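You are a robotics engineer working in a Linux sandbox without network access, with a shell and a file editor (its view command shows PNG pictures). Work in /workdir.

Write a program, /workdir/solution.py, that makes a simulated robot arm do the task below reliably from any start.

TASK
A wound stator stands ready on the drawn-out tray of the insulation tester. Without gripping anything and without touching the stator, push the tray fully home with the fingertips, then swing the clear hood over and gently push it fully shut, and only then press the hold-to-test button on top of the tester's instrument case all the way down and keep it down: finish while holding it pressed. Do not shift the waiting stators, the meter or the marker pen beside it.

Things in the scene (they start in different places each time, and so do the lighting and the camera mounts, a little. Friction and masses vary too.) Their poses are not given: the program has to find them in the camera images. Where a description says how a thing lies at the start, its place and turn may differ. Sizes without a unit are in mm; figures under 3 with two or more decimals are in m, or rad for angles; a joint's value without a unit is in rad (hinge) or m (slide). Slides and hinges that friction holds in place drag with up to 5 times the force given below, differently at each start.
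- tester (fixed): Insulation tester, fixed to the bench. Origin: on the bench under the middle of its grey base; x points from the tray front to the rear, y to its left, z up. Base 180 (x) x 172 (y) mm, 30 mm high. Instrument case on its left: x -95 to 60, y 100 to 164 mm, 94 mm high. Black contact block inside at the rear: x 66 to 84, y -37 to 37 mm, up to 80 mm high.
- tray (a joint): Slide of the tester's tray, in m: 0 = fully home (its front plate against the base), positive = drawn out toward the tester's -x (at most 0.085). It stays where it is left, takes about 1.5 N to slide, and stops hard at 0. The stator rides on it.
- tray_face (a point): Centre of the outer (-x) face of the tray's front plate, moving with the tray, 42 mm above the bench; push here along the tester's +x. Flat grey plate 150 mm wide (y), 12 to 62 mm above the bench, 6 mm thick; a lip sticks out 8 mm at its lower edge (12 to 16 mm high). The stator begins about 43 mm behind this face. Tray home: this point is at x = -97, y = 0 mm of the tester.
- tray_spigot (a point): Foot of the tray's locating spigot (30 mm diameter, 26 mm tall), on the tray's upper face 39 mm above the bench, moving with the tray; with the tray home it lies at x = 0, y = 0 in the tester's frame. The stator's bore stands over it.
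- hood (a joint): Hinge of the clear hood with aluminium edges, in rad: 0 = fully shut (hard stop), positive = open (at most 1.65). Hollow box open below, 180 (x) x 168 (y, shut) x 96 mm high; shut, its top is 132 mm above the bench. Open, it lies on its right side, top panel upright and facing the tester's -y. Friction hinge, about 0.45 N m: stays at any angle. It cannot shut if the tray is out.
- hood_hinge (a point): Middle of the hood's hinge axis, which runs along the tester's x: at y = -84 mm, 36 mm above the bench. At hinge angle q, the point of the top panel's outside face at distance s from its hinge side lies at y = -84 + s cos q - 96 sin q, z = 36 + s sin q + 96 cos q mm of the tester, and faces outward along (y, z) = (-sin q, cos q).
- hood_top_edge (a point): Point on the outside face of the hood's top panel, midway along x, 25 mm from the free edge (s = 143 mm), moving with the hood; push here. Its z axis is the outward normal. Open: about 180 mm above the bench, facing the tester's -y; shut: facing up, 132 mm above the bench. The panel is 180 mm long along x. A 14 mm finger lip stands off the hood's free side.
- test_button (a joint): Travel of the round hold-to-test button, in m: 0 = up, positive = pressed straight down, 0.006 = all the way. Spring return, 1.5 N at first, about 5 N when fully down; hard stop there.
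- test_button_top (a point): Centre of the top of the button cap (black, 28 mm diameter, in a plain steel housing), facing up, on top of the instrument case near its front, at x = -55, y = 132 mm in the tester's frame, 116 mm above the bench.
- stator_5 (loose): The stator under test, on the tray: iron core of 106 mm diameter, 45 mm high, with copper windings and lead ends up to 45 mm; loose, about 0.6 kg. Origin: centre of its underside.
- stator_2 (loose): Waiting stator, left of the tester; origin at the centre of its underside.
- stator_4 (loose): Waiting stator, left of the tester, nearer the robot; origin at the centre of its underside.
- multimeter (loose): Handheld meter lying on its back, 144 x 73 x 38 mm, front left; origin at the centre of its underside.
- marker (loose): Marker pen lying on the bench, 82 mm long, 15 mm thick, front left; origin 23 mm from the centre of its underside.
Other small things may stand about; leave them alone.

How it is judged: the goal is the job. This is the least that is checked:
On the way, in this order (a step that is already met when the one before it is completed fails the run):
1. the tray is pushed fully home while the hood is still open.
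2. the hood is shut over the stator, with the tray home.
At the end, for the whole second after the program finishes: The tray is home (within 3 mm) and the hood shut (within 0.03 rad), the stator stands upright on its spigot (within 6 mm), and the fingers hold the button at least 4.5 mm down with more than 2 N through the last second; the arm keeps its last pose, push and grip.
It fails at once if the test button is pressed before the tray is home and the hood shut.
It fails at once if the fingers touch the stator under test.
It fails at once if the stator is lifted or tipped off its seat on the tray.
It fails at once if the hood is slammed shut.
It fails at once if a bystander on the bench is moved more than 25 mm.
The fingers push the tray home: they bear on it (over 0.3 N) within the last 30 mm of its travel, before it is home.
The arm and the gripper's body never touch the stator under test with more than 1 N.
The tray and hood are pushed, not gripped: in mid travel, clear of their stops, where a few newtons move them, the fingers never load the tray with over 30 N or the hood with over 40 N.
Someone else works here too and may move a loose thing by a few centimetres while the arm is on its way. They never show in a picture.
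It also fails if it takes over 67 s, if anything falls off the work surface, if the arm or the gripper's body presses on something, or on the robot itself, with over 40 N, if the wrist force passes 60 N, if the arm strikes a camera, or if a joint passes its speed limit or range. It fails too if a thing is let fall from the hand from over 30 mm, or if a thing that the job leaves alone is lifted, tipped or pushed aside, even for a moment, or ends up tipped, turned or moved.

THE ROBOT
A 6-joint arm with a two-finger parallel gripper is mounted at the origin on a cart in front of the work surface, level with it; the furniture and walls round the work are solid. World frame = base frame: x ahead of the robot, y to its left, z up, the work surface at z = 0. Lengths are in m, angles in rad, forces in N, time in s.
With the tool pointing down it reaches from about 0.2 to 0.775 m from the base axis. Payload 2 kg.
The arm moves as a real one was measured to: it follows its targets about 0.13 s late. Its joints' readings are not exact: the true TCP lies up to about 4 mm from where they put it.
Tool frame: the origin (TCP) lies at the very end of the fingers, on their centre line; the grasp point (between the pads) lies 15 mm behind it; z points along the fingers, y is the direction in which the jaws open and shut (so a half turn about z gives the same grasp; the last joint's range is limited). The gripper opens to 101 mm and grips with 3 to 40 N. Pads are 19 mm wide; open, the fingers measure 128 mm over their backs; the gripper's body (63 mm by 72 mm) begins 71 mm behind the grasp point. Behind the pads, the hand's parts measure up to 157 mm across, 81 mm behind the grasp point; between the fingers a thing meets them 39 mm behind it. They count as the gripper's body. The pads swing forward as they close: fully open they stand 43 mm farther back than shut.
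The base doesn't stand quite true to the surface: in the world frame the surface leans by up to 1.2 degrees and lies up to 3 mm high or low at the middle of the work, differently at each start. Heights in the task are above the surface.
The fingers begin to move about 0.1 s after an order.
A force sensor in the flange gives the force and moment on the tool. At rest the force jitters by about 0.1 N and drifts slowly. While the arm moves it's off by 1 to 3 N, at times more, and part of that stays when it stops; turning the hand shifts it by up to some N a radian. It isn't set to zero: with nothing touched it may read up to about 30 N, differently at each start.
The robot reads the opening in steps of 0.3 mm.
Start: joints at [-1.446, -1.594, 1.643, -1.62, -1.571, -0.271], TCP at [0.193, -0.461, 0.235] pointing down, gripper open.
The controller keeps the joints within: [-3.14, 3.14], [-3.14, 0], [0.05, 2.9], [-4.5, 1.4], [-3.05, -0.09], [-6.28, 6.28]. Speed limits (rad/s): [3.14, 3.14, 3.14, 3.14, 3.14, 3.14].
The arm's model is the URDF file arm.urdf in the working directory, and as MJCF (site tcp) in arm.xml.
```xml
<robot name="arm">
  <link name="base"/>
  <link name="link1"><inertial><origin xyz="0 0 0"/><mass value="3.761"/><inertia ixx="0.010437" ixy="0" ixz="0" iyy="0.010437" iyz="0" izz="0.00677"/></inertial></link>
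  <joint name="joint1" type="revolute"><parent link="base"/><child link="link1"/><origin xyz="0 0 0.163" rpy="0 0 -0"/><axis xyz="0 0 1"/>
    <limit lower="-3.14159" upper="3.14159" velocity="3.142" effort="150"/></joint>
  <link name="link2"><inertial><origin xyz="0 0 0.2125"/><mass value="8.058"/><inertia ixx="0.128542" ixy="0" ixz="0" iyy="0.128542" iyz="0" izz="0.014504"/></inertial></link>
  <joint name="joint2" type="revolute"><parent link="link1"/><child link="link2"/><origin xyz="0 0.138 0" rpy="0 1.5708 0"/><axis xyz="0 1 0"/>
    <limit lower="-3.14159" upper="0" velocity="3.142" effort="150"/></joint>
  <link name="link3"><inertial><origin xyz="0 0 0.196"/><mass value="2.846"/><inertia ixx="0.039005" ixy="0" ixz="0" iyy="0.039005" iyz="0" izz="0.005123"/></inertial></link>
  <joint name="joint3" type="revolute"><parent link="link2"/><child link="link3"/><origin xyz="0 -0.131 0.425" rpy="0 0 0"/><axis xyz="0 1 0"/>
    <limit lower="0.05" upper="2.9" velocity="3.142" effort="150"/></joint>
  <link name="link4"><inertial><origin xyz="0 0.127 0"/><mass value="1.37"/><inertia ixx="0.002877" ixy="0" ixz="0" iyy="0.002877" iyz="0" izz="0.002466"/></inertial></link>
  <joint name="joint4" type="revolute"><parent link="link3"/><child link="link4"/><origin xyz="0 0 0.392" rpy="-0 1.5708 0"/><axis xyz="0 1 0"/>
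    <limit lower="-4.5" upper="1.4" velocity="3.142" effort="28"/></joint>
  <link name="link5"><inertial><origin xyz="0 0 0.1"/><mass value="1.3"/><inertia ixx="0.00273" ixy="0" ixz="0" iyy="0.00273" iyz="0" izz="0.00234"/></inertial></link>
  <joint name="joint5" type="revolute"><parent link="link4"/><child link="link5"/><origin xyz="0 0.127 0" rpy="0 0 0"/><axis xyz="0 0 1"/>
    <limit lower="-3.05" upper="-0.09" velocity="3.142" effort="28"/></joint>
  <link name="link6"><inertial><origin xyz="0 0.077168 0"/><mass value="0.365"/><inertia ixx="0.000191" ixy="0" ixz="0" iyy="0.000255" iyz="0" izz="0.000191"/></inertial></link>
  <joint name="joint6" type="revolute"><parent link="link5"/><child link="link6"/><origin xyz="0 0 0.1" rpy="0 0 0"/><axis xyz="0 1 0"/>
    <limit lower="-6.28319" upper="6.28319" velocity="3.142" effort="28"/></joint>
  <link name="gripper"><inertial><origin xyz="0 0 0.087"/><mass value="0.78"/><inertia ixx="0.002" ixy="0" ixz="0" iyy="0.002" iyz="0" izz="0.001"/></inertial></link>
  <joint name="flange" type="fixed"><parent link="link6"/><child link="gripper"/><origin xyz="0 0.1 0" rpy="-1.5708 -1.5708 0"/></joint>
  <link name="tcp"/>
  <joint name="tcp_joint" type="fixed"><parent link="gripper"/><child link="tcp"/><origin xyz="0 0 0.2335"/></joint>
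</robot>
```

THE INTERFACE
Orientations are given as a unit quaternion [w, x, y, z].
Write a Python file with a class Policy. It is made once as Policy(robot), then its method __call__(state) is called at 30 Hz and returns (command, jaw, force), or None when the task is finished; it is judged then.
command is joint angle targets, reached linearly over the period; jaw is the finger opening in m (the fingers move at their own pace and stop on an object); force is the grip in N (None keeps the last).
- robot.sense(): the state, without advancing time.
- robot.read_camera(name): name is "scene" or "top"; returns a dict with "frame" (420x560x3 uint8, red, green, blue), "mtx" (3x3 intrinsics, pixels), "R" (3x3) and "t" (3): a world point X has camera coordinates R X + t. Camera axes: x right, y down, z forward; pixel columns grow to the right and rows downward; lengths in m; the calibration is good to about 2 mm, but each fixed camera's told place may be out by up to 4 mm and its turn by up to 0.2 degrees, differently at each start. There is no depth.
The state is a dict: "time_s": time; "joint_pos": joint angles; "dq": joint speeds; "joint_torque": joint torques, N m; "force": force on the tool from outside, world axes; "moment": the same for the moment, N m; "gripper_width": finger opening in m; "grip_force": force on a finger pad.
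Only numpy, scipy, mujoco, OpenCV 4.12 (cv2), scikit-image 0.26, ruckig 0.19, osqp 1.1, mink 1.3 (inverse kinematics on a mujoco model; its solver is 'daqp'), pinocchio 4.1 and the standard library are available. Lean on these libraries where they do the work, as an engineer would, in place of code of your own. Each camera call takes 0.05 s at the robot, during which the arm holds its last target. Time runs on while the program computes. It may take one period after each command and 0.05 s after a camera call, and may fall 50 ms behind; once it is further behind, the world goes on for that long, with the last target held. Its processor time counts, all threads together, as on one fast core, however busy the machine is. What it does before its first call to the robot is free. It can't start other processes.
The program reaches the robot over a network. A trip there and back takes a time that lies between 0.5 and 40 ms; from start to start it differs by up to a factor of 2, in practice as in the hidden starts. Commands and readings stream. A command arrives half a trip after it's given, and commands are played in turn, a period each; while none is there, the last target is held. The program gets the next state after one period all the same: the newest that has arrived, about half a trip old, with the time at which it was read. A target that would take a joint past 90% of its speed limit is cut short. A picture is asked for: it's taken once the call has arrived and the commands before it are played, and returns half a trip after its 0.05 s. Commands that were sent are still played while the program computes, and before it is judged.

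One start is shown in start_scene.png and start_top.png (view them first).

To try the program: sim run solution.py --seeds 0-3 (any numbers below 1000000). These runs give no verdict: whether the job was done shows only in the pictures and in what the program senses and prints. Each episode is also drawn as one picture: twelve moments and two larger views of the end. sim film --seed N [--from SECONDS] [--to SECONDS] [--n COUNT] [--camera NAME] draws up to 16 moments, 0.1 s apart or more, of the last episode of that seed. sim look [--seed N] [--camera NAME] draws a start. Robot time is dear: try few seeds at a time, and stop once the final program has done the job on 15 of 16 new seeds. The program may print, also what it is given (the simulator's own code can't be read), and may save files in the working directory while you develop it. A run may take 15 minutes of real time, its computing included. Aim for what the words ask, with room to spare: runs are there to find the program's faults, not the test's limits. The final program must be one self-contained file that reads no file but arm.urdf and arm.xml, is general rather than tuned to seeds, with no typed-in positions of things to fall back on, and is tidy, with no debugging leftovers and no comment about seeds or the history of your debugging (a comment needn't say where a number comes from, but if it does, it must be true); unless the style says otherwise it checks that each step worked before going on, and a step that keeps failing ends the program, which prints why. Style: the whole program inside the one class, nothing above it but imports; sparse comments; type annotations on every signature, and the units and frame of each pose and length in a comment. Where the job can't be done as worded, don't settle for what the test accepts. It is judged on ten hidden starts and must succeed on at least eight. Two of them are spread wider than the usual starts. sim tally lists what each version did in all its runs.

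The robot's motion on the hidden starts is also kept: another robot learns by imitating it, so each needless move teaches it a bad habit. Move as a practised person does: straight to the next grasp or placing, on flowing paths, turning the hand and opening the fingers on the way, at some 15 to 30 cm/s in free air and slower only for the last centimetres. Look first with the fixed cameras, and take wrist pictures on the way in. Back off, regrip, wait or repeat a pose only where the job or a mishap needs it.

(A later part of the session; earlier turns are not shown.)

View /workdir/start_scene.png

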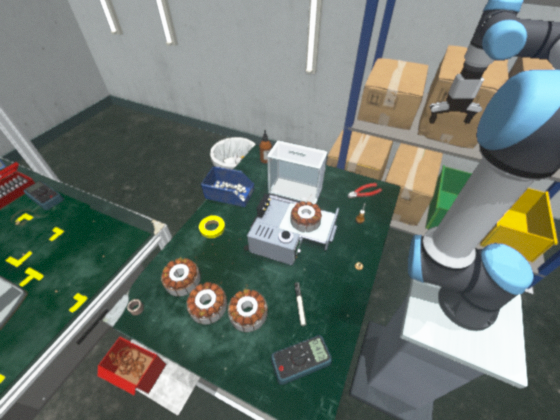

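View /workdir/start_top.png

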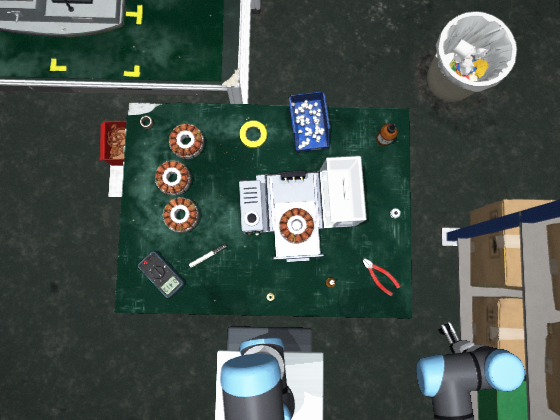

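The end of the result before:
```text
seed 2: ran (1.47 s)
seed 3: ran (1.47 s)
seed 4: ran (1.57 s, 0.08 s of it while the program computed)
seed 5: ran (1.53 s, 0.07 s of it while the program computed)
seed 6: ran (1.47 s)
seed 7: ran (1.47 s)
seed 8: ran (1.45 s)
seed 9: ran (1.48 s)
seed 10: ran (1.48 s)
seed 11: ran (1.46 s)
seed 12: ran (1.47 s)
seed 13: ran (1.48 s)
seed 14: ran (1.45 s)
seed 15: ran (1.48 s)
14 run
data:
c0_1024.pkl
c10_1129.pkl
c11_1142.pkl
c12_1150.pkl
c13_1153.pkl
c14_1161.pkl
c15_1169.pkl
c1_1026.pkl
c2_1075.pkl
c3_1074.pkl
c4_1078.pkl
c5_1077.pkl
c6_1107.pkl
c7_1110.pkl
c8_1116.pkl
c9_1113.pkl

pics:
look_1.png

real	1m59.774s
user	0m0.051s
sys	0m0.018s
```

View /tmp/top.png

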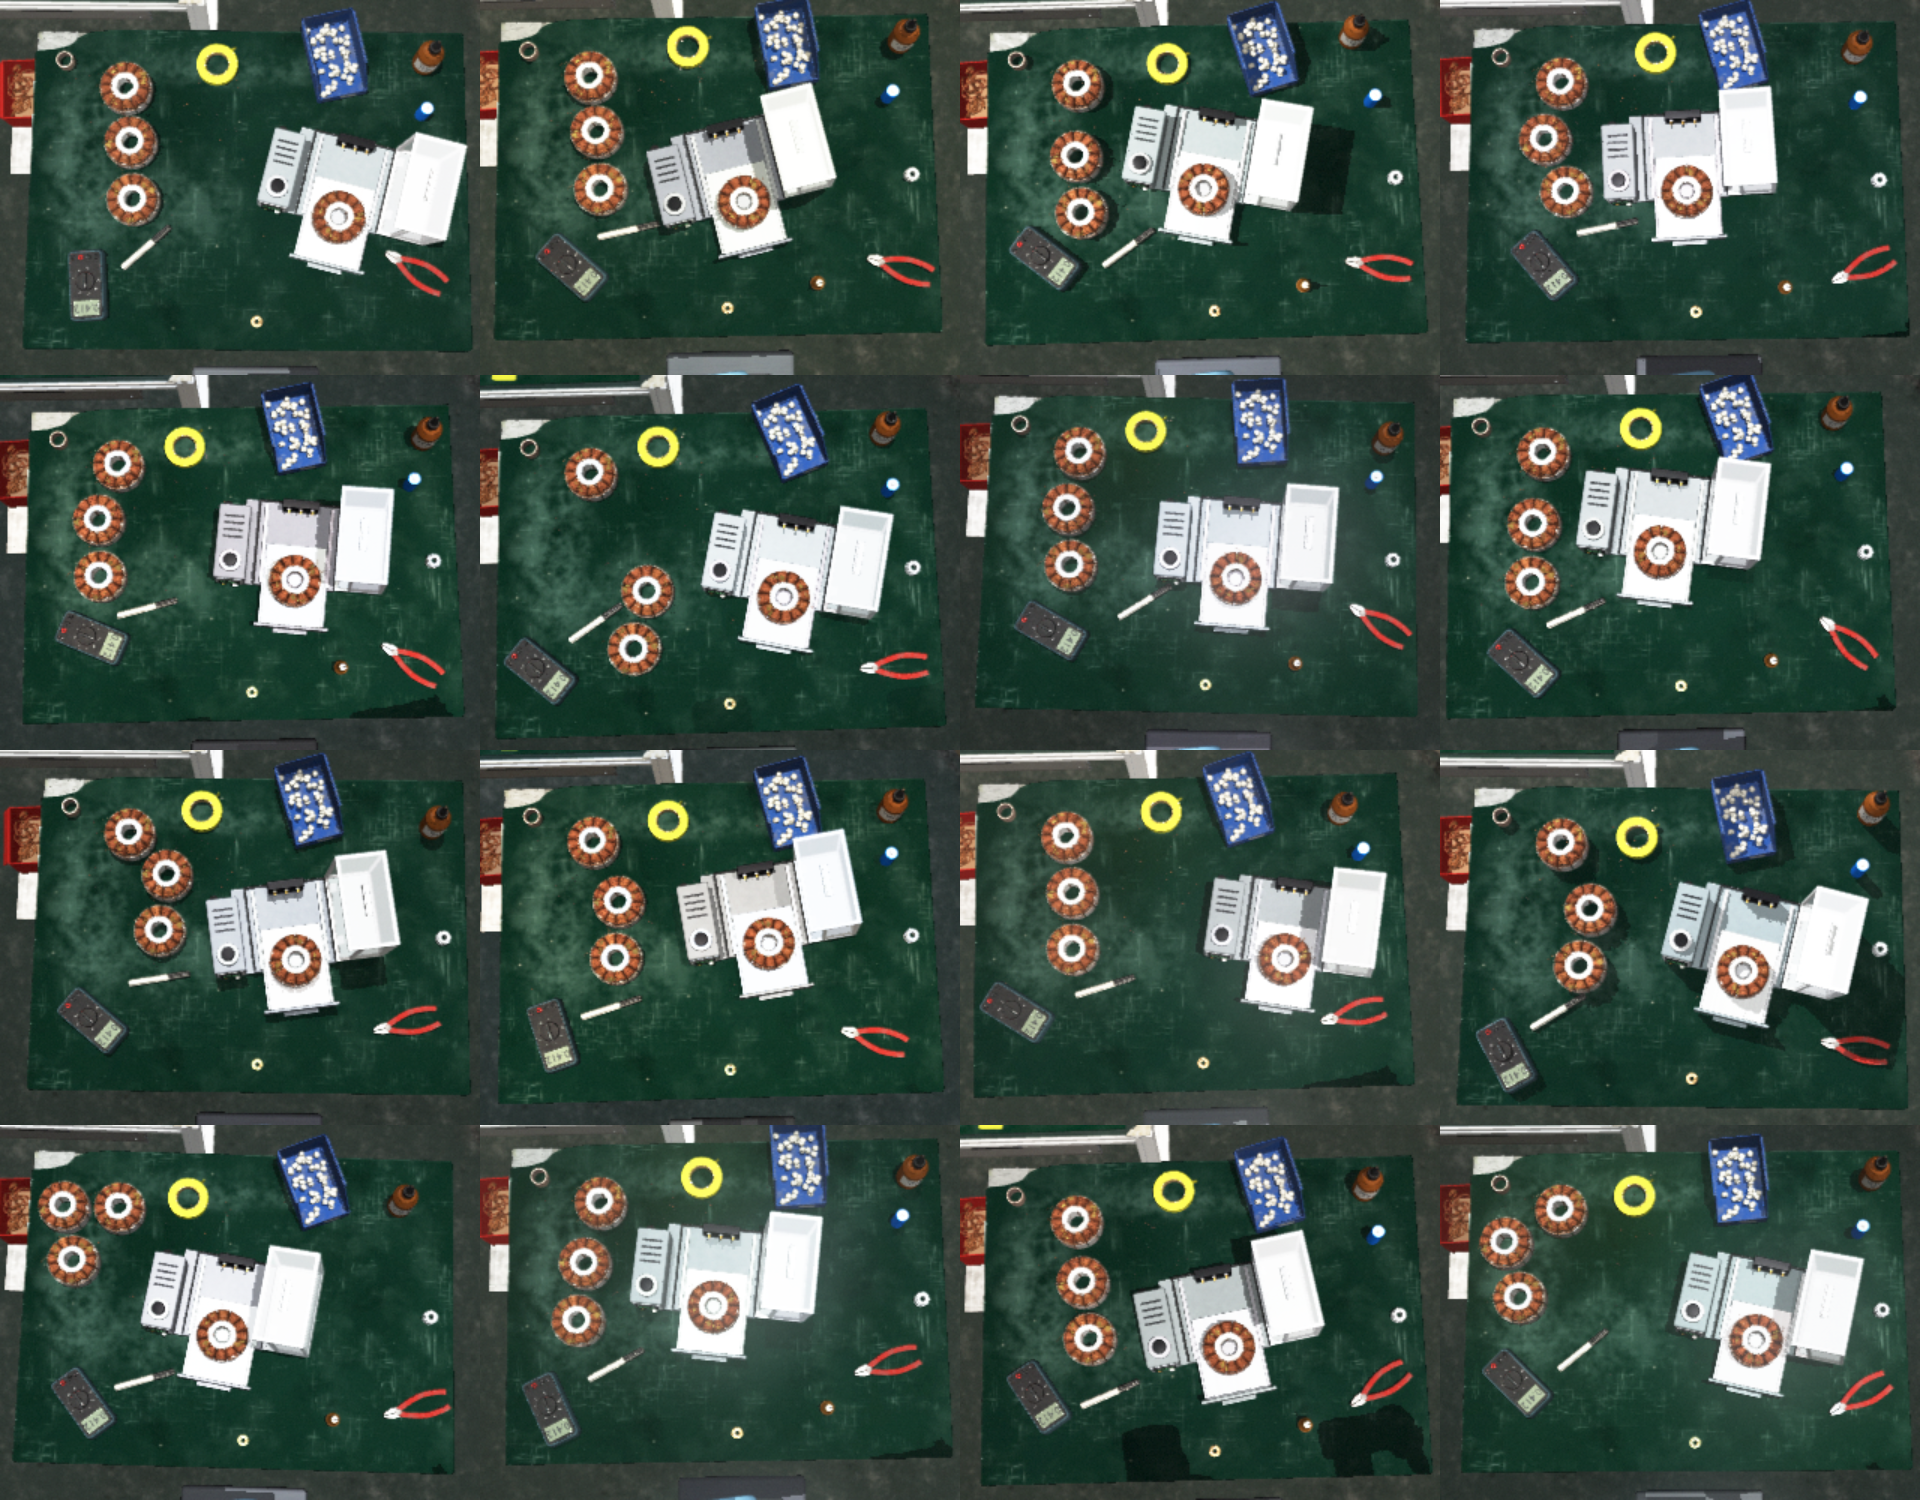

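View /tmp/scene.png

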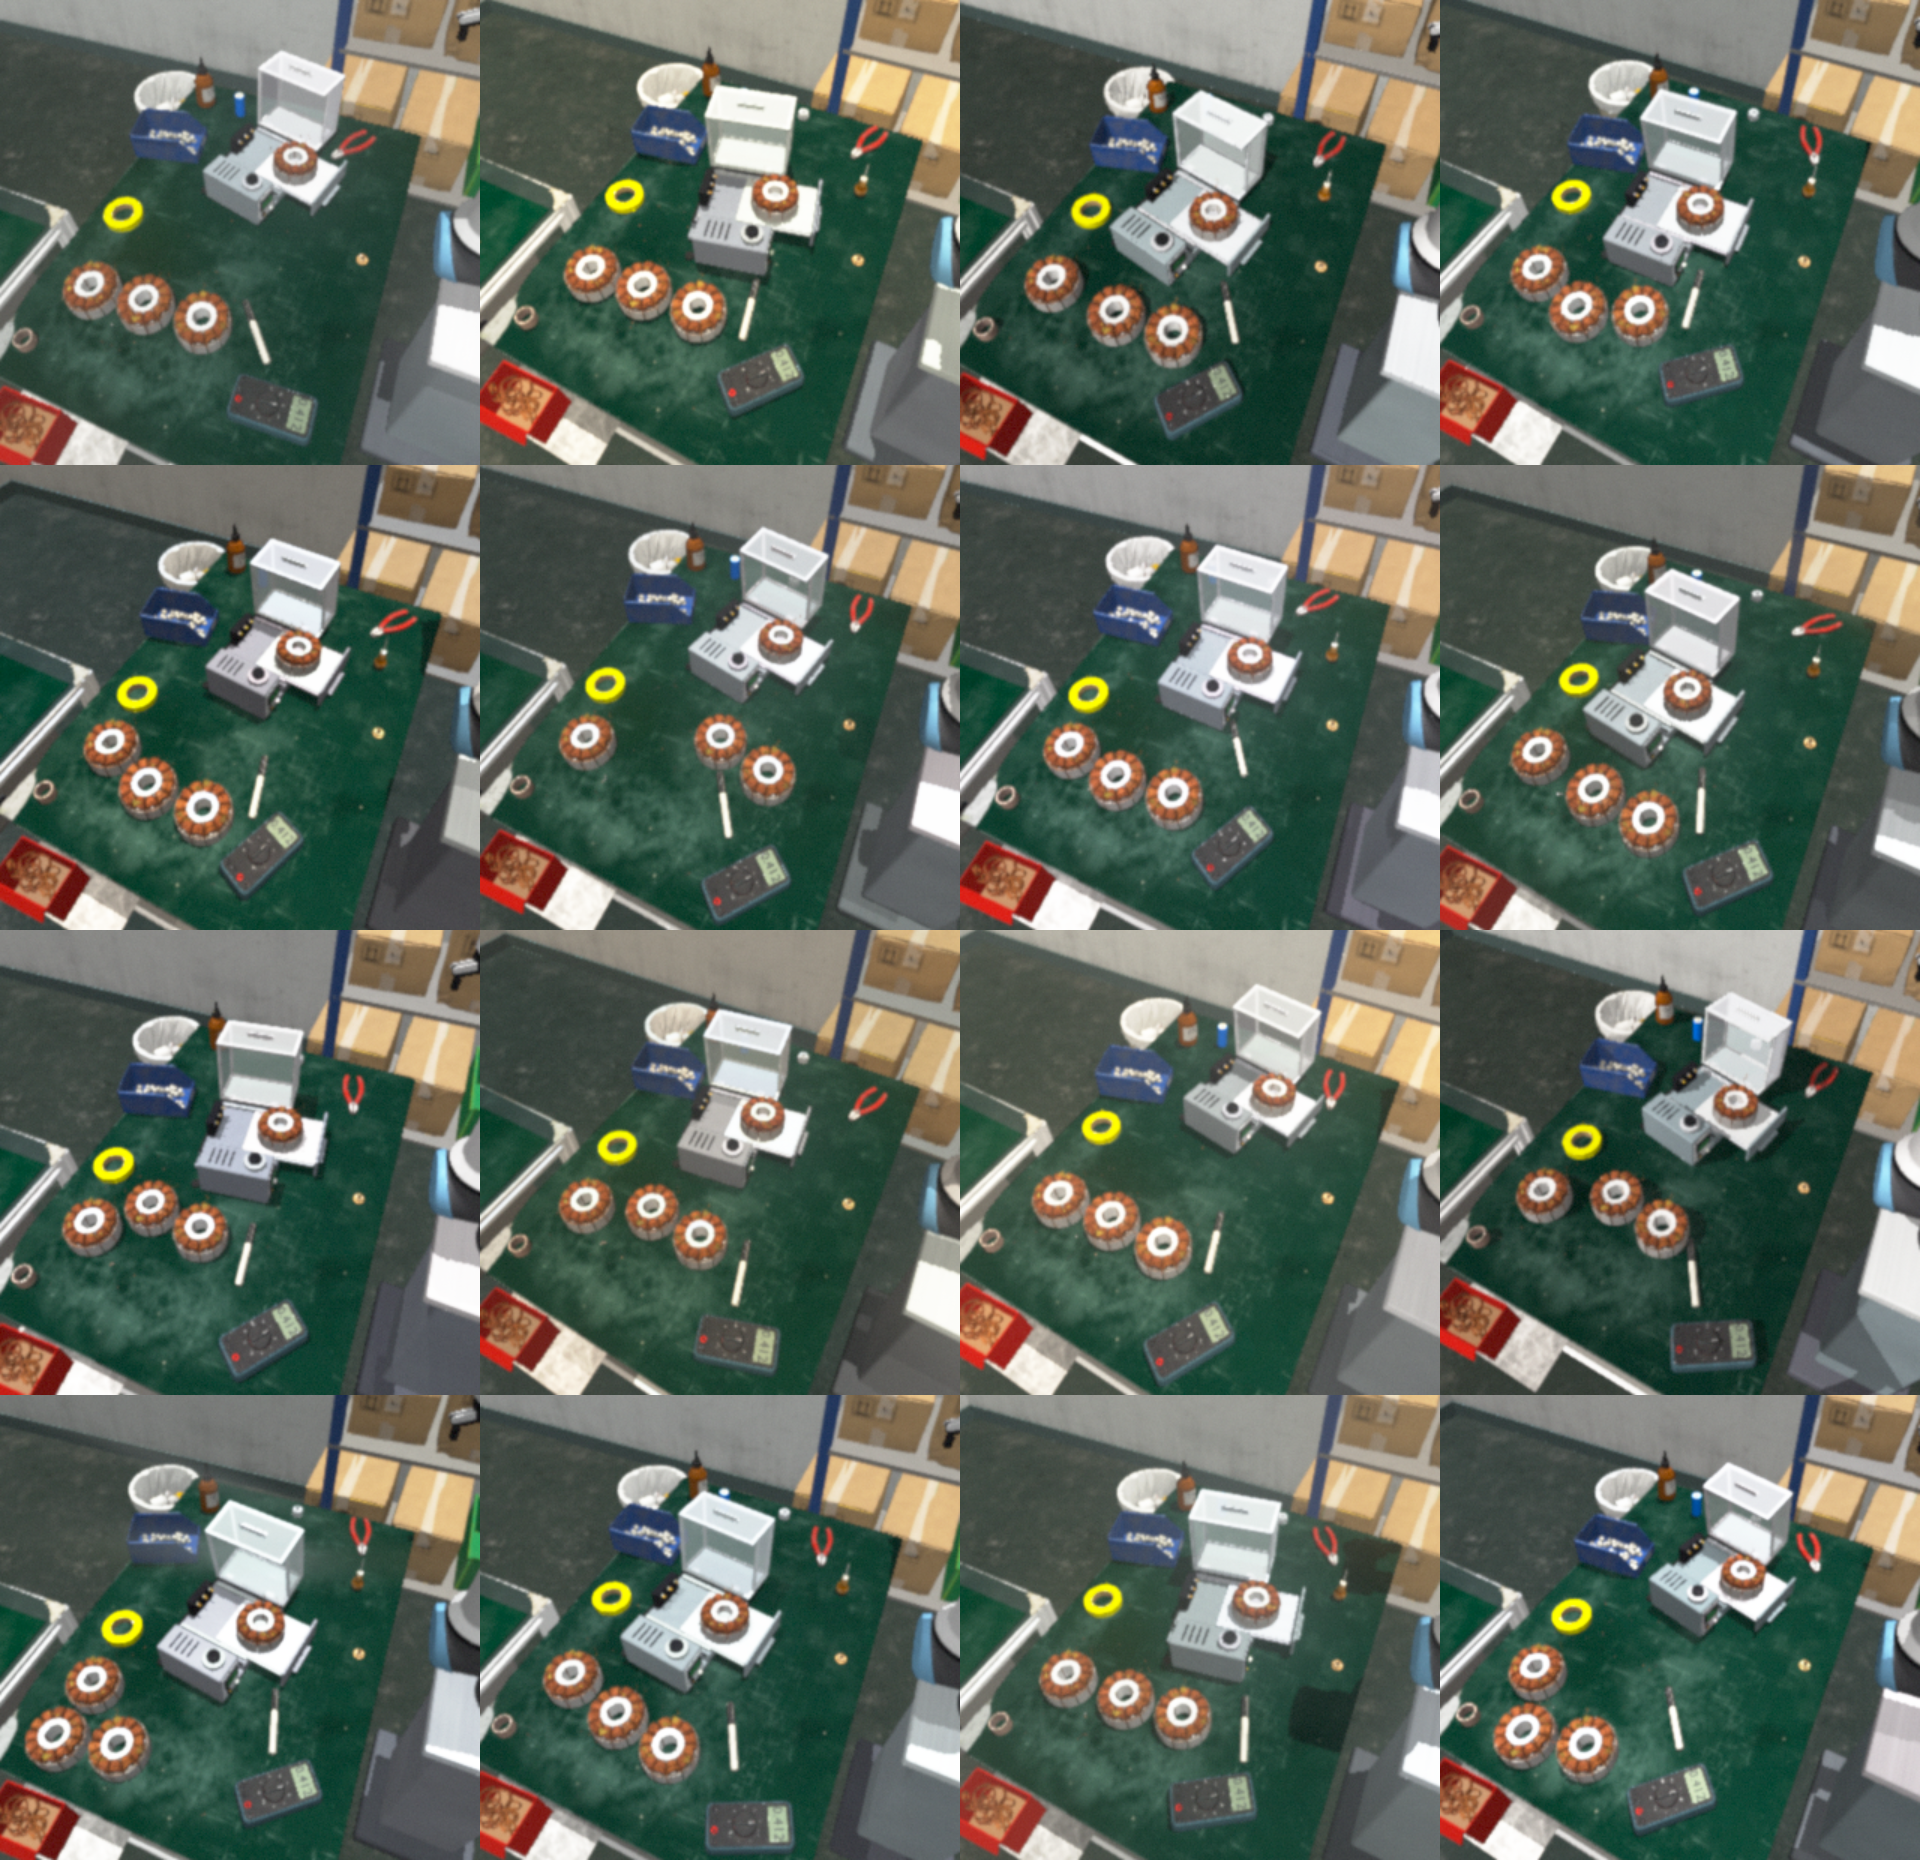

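```bash
cd /workdir; cat > dev/vis.py <<'E'
import numpy as np, cv2
from scipy import ndimage
from scipy.spatial.transform import Rotation
class V:
    # part, lo, hi (mm)
    BOXES = (
        ("base", (-90, -86, 0), (90, 86, 30)),
        ("base", (-95, 100, 0), (60, 164, 94)),
        ("base", (66, -37, 30), (84, 37, 80)),
        ("tray", (-97, -75, 12), (-91, 75, 62)),
        ("tray", (-91, -68, 33), (68, 68, 39)),
        ("hood", (-90, -84, 36), (90, 84, 132)),
    )
    def project(self, cam, pts):
        p = (pts @ cam["R"].T + cam["t"]) @ cam["mtx"].T
        return p[..., :2] / p[..., 2:]
    def sample(self, img, uv):
        return ndimage.map_coordinates(img, [uv[..., 1], uv[..., 0]], order=1, mode="nearest")
    def ring(self, x, y, z, r, n):
        a = np.linspace(0, 2*np.pi, n, endpoint=False)
        return np.c_[x + r*np.cos(a), y + r*np.sin(a), np.full(n, z)]
    def coarse(self, cam):
        rgb = cam["frame"].astype(np.float32)
        light = np.clip(rgb.min(2) / 150, 0, 1)
        copper = np.clip((rgb[..., 0] - rgb[..., 2]) / 50, 0, 1)
        dark = 1 - light
        eye = -cam["R"].T @ cam["t"]
        px = cam["mtx"][0, 0] / (eye[2] - .116)
        r = np.hypot(*np.mgrid[-10:11, -10:11]) / px
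        cap, rim = r < .012, (r > .016) & (r < .024)
        resp = cv2.filter2D(light, -1, (rim / rim.sum() - cap / cap.sum()).astype(np.float32))
        v, u = np.nonzero((resp == ndimage.maximum_filter(resp, 9)) & (resp > .25))
        rays = np.c_[u, v, np.ones(len(u))] @ np.linalg.inv(cam["mtx"]).T @ cam["R"]
        caps = eye + rays * ((.116 - eye[2]) / rays[:, 2:])
        grid = lambda xs, ys, z: np.array([(x, y, z) for x in xs for y in ys], float)
        patches = ((light, grid((-85, -25, 45), (110, 154), 94)), (light, grid((10, 30), (-50, 0, 50), 30)),
                   (dark, grid((72, 78), (-25, 0, 25), 80)), (light, grid((-145,), (-50, 0, 50), 39)),
                   (dark, grid((-70, -20, 30), (200,), 0)), (light, grid((-60, 0, 60), (-130, -150), 190)),
                   (copper, self.ring(-75, 0, 80, 40, 16)))
        yaws = np.radians(np.arange(-180, 180, 2.))
        rots = Rotation.from_euler("z", yaws[:, None]).as_matrix()
        origins = caps[:, None] - rots @ np.array([-.055, .132, .116])
        score = sum(self.sample(img, self.project(cam, origins[:, :, None] + pts / 1000 @ rots.transpose(0, 2, 1))).mean(-1) for img, pts in patches) / len(patches)
        i, j = np.unravel_index(score.argmax(), score.shape)
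        s2=score.copy(); s2[i]=0
        return origins[i, j], yaws[j], score[i, j], s2.max(), len(u)
E
cat > dev/common.py <<'E'
import glob,pickle
def load():
    fs=sorted(glob.glob('/workdir/data/c*.pkl'),key=lambda f:int(f.split('/c')[1].split('_')[0]))
    return [pickle.load(open(f,'rb')) for f in fs]
E
cd dev; python -c "
from vis import *; from common import *
v=V(); D=load()
for d in D: print(v.coarse(d['top']))
# zooms
import numpy as np
rows=[]
for k in (2,8):
  o,yaw,*_=v.coarse(D[k]['top']); r=[]
  for n in ('top','scene'):
    c=v.project(D[k][n],o+[-.03,0,.09]).astype(int)
    r.append(cv2.resize(D[k][n]['frame'][c[1]-60:c[1]+60,c[0]-75:c[0]+75,::-1],None,fx=6,fy=6,interpolation=cv2.INTER_CUBIC))
  rows.append(np.hstack(r))
cv2.imwrite('/tmp/z.png',np.vstack(rows))
"
```

View /tmp/z.png

```text
(array([ 5.95127875e-01, -1.78727105e-01,  6.93889390e-17]), np.float64(-0.2792526803190927), np.float32(0.9329552), np.float32(0.7845637), 76)
(array([ 5.93248529e-01, -1.30163896e-02,  9.71445147e-17]), np.float64(0.17453292519943295), np.float32(0.9078271), np.float32(0.78849953), 90)
(array([ 6.32020837e-01, -1.29292982e-03,  1.11022302e-16]), np.float64(-0.24434609527920614), np.float32(0.9270843), np.float32(0.76380265), 84)
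(array([6.25424807e-01, 1.20585204e-02, 9.71445147e-17]), np.float64(0.0), np.float32(0.89172137), np.float32(0.77357256), 78)
(array([ 6.03846863e-01, -9.92506572e-02,  9.71445147e-17]), np.float64(-0.17453292519943295), np.float32(0.91071784), np.float32(0.7373667), 96)
(array([ 5.82065757e-01, -1.24096769e-01,  6.93889390e-17]), np.float64(-0.2792526803190927), np.float32(0.93848735), np.float32(0.74761), 97)
(array([ 6.04257340e-01, -6.33287604e-02,  1.11022302e-16]), np.float64(-0.10471975511965978), np.float32(0.87253267), np.float32(0.7092851), 74)
(array([6.49326189e-01, 2.60984227e-02, 1.11022302e-16]), np.float64(-0.20943951023931956), np.float32(0.9390829), np.float32(0.7525032), 86)
(array([ 5.95656504e-01, -6.17159265e-02,  9.71445147e-17]), np.float64(0.06981317007977318), np.float32(0.9161336), np.float32(0.7636152), 85)
(array([ 6.28811516e-01, -7.41018900e-02,  9.71445147e-17]), np.float64(0.06981317007977318), np.float32(0.92075974), np.float32(0.7572671), 95)
(array([ 5.88230624e-01, -1.78813556e-01,  1.11022302e-16]), np.float64(-0.24434609527920614), np.float32(0.90447986), np.float32(0.77101743), 78)
(array([ 5.86671476e-01, -1.15045513e-01,  6.93889390e-17]), np.float64(-0.2792526803190927), np.float32(0.9417282), np.float32(0.7650012), 77)
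(array([5.91078425e-01, 3.98475549e-02, 1.11022302e-16]), np.float64(-0.20943951023931956), np.float32(0.92313427), np.float32(0.7775489), 84)
(array([6.38146646e-01, 3.13149599e-02, 9.71445147e-17]), np.float64(-0.17453292519943295), np.float32(0.8829355), np.float32(0.75947124), 36)
(array([ 5.80007765e-01, -1.52575247e-02,  1.11022302e-16]), np.float64(0.10471975511965978), np.float32(0.9172186), np.float32(0.7610608), 81)
(array([ 5.79796307e-01, -1.35346786e-01,  6.93889390e-17]), np.float64(-0.2792526803190927), np.float32(0.87041384), np.float32(0.72250855), 54)
```

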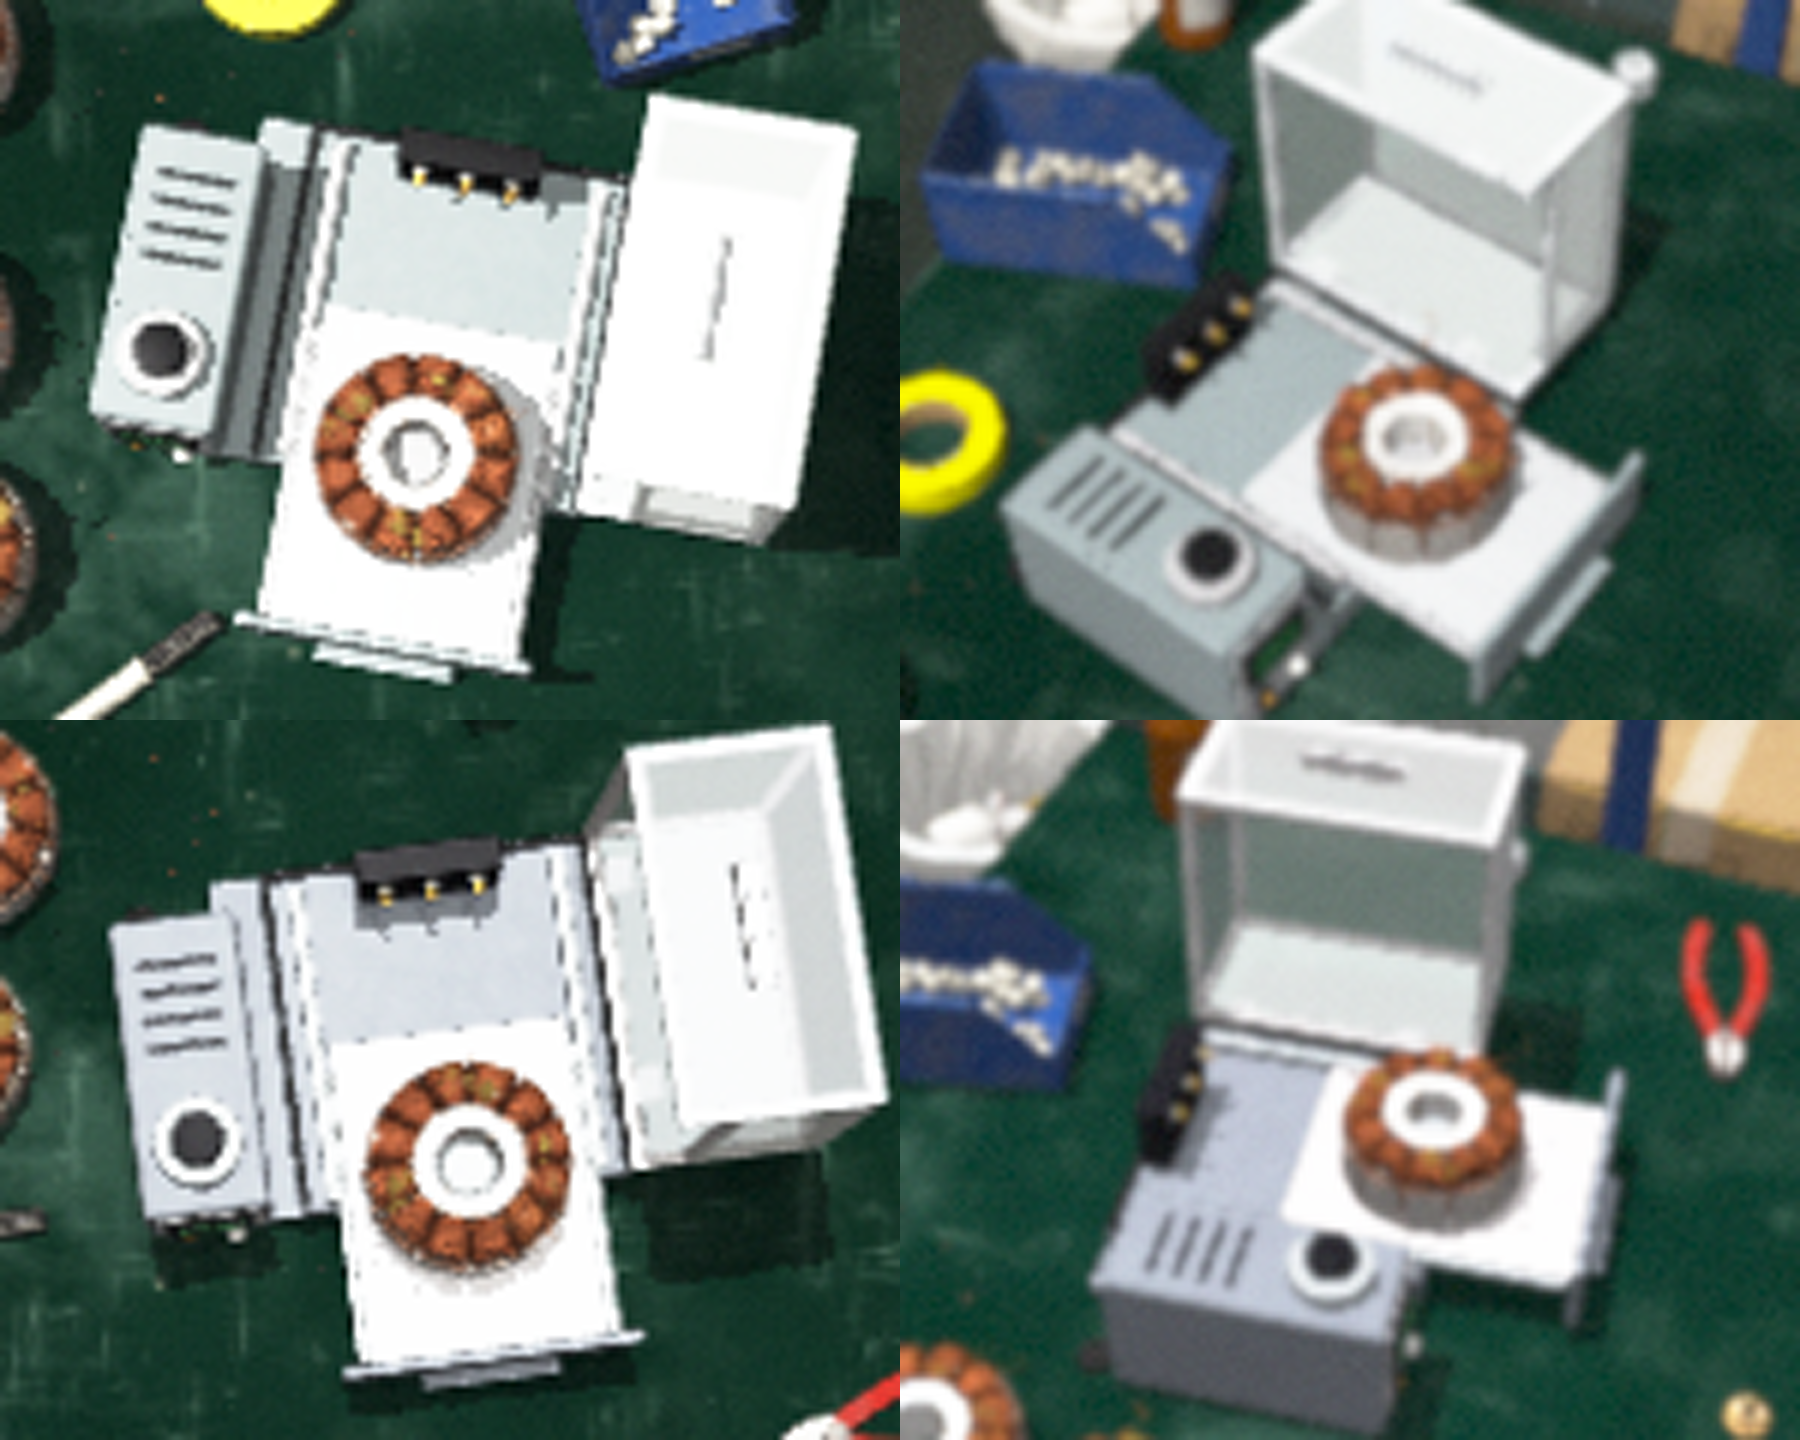

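```bash
cd /workdir/dev; cat >> vis.py <<'E'

    # part, low corner, high corner, outline is used
    SOLIDS = (
        ("base", (-90, -86, 0), (90, 100, 36), False),
        ("base", (-95, 100, 0), (60, 164, 94), True),
        ("base", (66, -37, 30), (84, 37, 80), False),
        ("tray", (-97, -75, 12), (-91, 75, 62), True),
        ("tray", (-105, -35, 12), (-97, 35, 16), False),
        ("tray", (-91, -66, 36), (68, 66, 39), True),
        ("hood", (-90, -84, 36), (90, 84, 132), True),
    )
    def place(self, p, part, pts):
        if part == "tray":
            pts = pts - [p[6], 0, 0]
        elif part == "hood":
            h = np.array([0, -.084, .036])
            pts = (pts - h) @ cv2.Rodrigues(np.array([p[7], 0, 0]))[0].T + h
        return pts @ cv2.Rodrigues(p[3:6].copy())[0].T + p[:3]
    def outline(self, p, cam):
        import itertools
        corners = [np.array(list(itertools.product(*zip(lo, hi)))) / 1000 for _, lo, hi, _ in self.SOLIDS]
        uvs = [self.project(cam, self.place(p, s[0], c)).astype(np.float32) for s, c in zip(self.SOLIDS, corners)]
        hulls = [cv2.convexHull(uv, returnPoints=False).ravel() for uv in uvs]
        cover = np.zeros(cam["frame"].shape[:2], np.uint8)
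        for uv, hull in zip(uvs, hulls):
            cv2.fillConvexPoly(cover, np.round(uv[hull]).astype(np.int32), 1)
        out = {"base": [], "tray": [], "hood": []}
        for (part, _, _, used), c, uv, hull in zip(self.SOLIDS, corners, uvs, hulls):
            if not used: continue
            for a, b in zip(hull, np.roll(hull, -1)):
                d = uv[b] - uv[a]; L = np.hypot(*d)
                if L < 6: continue
                n = np.array([d[1], -d[0]]) / L
                f = np.arange(2, L - 2, 1.5)[:, None] / L
                free = self.sample(cover, uv[a] + f * d + 3 * n) == 0
                out[part].append(np.c_[c[a] + f * (c[b] - c[a]), np.tile(n, (len(f), 1))][free])
        cap = self.ring(-55, 132, 116, 14, 40) / 1000
        uv = self.project(cam, self.place(p, "base", cap))
        n = uv.mean(0) - uv
        out["base"].append(np.c_[cap, n / np.linalg.norm(n, axis=1, keepdims=True)])
        return {k: np.vstack(v) for k, v in out.items()}
    def pixels(self, p, k, cam, edges):
        return np.vstack([self.project(cam, self.place(p, part, e[:, :3])) for part, e in edges.items()]) + p[8 + 2*k:10 + 2*k]
    def fit(self, cams):
        from scipy.optimize import least_squares
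        o, yaw, *_ = self.coarse(cams[0])
        p = np.r_[o, 0, 0, yaw, .075, 1.55, np.zeros(4)]
        imgs = [cv2.GaussianBlur(c["frame"].min(2).astype(np.float32), (0, 0), .6) for c in cams]
        sig = np.array([1, 1, .003, .01, .01, 1, .05, .5, 1.1, 1.1, .9, .9])
        p0 = p.copy()
        for reach in (9, 6, 4, 2.5, 2):
            obs = []
            steps = np.arange(-reach, reach + .01, .25)
            for k, (cam, img) in enumerate(zip(cams, imgs)):
                e = self.outline(p, cam)
                uv = self.pixels(p, k, cam, e); n = np.vstack([x[:, 3:] for x in e.values()])
                line = uv[:, None] + steps[:, None] * n[:, None]
                drop = self.sample(img, line - .5 * n[:, None]) - self.sample(img, line + .5 * n[:, None])
                j = drop.argmax(1); i = np.arange(len(j))
                w = (drop[i, j] > 10) & (j > 0) & (j < len(steps) - 1)
                obs.append((e, line[i, j], n, w))
            def res(x):
                r = [((self.pixels(x, k, cam, e) - t) * n).sum(1)[w] for k, (cam, (e, t, n, w)) in enumerate(zip(cams, obs))]
                return np.concatenate(r)
            for _ in range(3):
                r = res(p)
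                J = np.array([(res(p + 1e-5 * d) - r) / 1e-5 for d in np.eye(12)]).T
                w = 1 / (1 + (r / (reach / 4))**2) / 2.0**2
                p = p - np.linalg.solve(J.T @ (w[:, None] * J) + np.diag(sig**-2.), J.T @ (w * r) + (p - p0) / sig**2)
        r = res(p)
        return p, obs, (np.abs(r) < 1).sum() / sum(len(o[3]) for o in obs), np.median(np.abs(r))
E
cat > tv.py <<'E'
from vis import *; from common import *
import time,sys
np.set_printoptions(precision=4,suppress=True,linewidth=200)
v=V(); D=load(); ims=[]
for d in D:
  cams=[d['top'],d['scene']]; t=time.process_time()
  p,obs,q,m=v.fit(cams); print(p,round(q,2),round(m,2),round(time.process_time()-t,2))
  r=[]
  for k,cam in enumerate(cams):
    c=v.project(cam,p[:3]+[-.03,-.01,.10]).astype(int); S=6
    im=cv2.resize(cam['frame'][c[1]-60:c[1]+60,c[0]-75:c[0]+75,::-1],None,fx=S,fy=S,interpolation=cv2.INTER_CUBIC)
    e,t,n,w=obs[k]
    for pts,col in ((t[w],(0,255,255)),(v.pixels(p,k,cam,e),(0,0,255))):
      for u in pts: cv2.circle(im,tuple(((u-[c[0]-75,c[1]-60]+.5)*S).astype(int)),2,col,-1)
    r.append(im)
  ims.append(np.hstack(r))
cv2.imwrite('/tmp/z.png',np.vstack([ims[int(i)] for i in sys.argv[1:]]))
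E
python tv.py 0 8
```

View /tmp/z.png

```text
[ 0.5962 -0.1766 -0.0003 -0.0022  0.0014 -0.2418  0.0794  1.6321 -0.0787 -1.2404  0.9583  0.362 ] 0.89 0.26 0.55
[ 0.6005 -0.0096  0.0004 -0.0045  0.0043  0.2271  0.0794  1.5003  0.0921  0.7287 -0.4054 -0.2814] 0.83 0.29 0.31
[ 0.6362  0.0051 -0.0018 -0.0003 -0.0008 -0.1991  0.0786  1.5913  0.6227 -1.0177  0.3672  0.9961] 0.87 0.26 0.34
[ 0.6326  0.0185 -0.0001 -0.0039 -0.0074  0.0432  0.0749  1.5034  0.761   0.3967 -0.4981  0.1005] 0.84 0.29 0.29
[ 0.6148 -0.0954 -0.0005 -0.0012 -0.0009 -0.1068  0.0756  1.4895  0.3391  0.8231 -0.7492 -0.1037] 0.85 0.26 0.3
[ 0.5949 -0.1256  0.0016 -0.0066  0.0044 -0.2077  0.0788  1.4801 -0.3289  0.8545 -0.4631 -0.8769] 0.87 0.28 0.33
[ 0.6107 -0.0605  0.0008 -0.0058  0.0033 -0.0578  0.0801  1.5534  0.1061  0.381  -0.2537 -0.2555] 0.84 0.28 0.33
[ 0.6564  0.0293  0.0001 -0.0032 -0.0045 -0.1349  0.0761  1.6286  0.0133 -0.9962  0.6011  0.2035] 0.86 0.26 0.36
[ 0.6029 -0.0588 -0.0002 -0.0028  0.0045  0.1418  0.0795  1.6208  0.0337 -0.9625  0.7514  0.387 ] 0.8 0.33 0.39
[ 0.6418 -0.0683  0.0008 -0.005   0.0008  0.148   0.078   1.49    0.2721  0.7471 -0.5675 -0.2995] 0.82 0.27 0.43
[ 0.5956 -0.1775  0.0002 -0.0036  0.0039 -0.1727  0.0784  1.426   0.0368 -0.1766  0.1528  0.0259] 0.88 0.28 0.38
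[ 0.595  -0.1135 -0.0004 -0.0015 -0.0036 -0.2296  0.0756  1.6253  0.2216  0.3433 -0.4264 -0.0064] 0.84 0.25 0.38
[ 0.5991  0.0392  0.001  -0.0044 -0.0054 -0.1572  0.0769  1.4397 -0.6566 -0.2297  0.2315 -0.6953] 0.81 0.27 0.39
[ 0.6433  0.0352  0.0011 -0.0066  0.0035 -0.1169  0.0775  1.6362  0.2471 -0.8625  0.5623  0.1328] 0.87 0.27 0.26
[ 0.591  -0.0107  0.0008 -0.0076 -0.0034  0.1844  0.0799  1.5287  0.1754  0.3239 -0.244  -0.3099] 0.8 0.31 0.32
[ 0.5861 -0.1333 -0.0021  0.004  -0.0022 -0.2241  0.0773  1.423   0.0017 -0.461   0.3347  0.3477] 0.86 0.26 0.3
```

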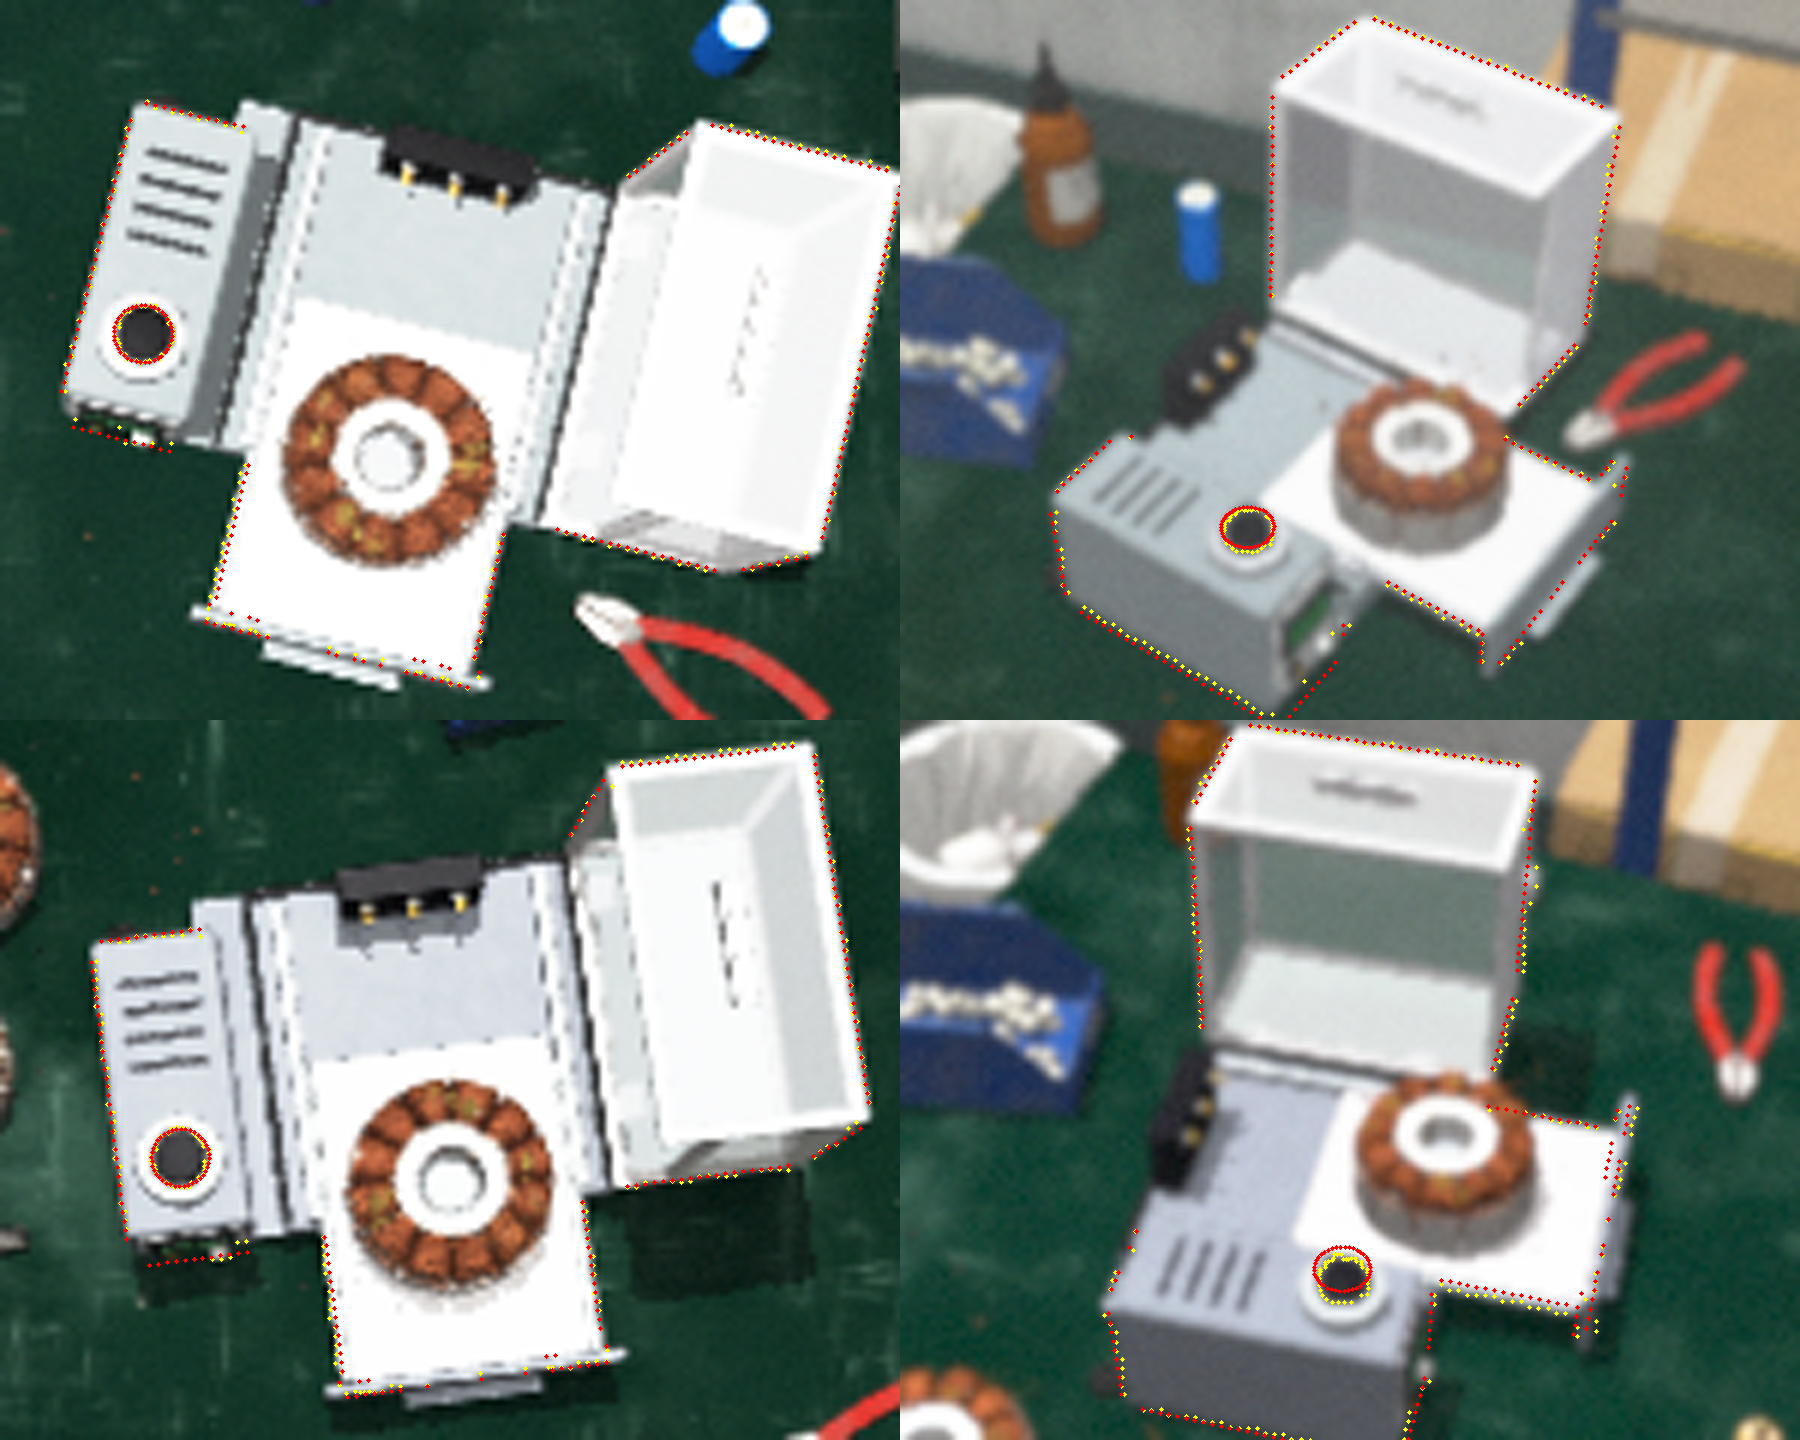

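```bash
cd /workdir/dev; python -c "
from vis import *; from common import *
v=V(); d=load()[0]
out=[]
for n in ('top','scene'):
  cam=d[n]; im=cv2.resize(cam['frame'][...,::-1],None,fx=2,fy=2)
  for y,col in ((-.7,(0,0,255)),(-.8,(0,255,255))):
    for x in (.5,):
      pts=v.project(cam,np.array([[x,y,z] for z in np.arange(-.8,.81,.1)]))
      for u in pts: cv2.circle(im,tuple((u*2).astype(int)),2,col,-1)
  out.append(im[:,400:])
cv2.imwrite('/tmp/z.png',np.hstack(out))
# blue post planes
P=[]
for n,box in (('top',(430,560,150,280)),('scene',(320,430,0,130))):
  cam=d[n]; f=cam['frame'].astype(int); m=(f[...,2]-f[...,0]>35)&(f[...,2]-f[...,1]>25)
  vv,uu=np.nonzero(m); k=(uu>box[0])&(uu<box[1])&(vv>box[2])&(vv<box[3])
  r=np.c_[uu[k],vv[k],np.ones(k.sum())]@np.linalg.inv(cam['mtx']).T@cam['R']
  print(n,-cam['R'].T@cam['t'],np.percentile(np.degrees(np.arctan2(r[:,1],r[:,0])),[2,10,30,50,70,90,98]))
import mujoco
m=mujoco.MjModel.from_xml_path('../arm.xml');dd=mujoco.MjData(m);dd.qpos[:]=d['state']['joint_pos'];mujoco.mj_kinematics(m,dd);print(dd.site_xpos,dd.site_xmat.reshape(3,3).round(3))
"
```

View /tmp/z.png

```text
top [ 0.35914857 -0.00494804  1.71027914] [-75.8673464  -75.59617629 -75.01131697 -74.43808632 -73.86988826
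 -73.30000682 -73.06898458]
scene [0.31076101 0.53019876 0.83503182] [-82.35997615 -81.98788338 -79.5424892  -79.1299314  -78.72162432
 -78.31588795 -78.14861879]
[[ 0.1927762  -0.46133475  0.23498873]] [[ 0.386 -0.923 -0.   ]
 [-0.923 -0.386  0.   ]
 [-0.     0.    -1.   ]]
```

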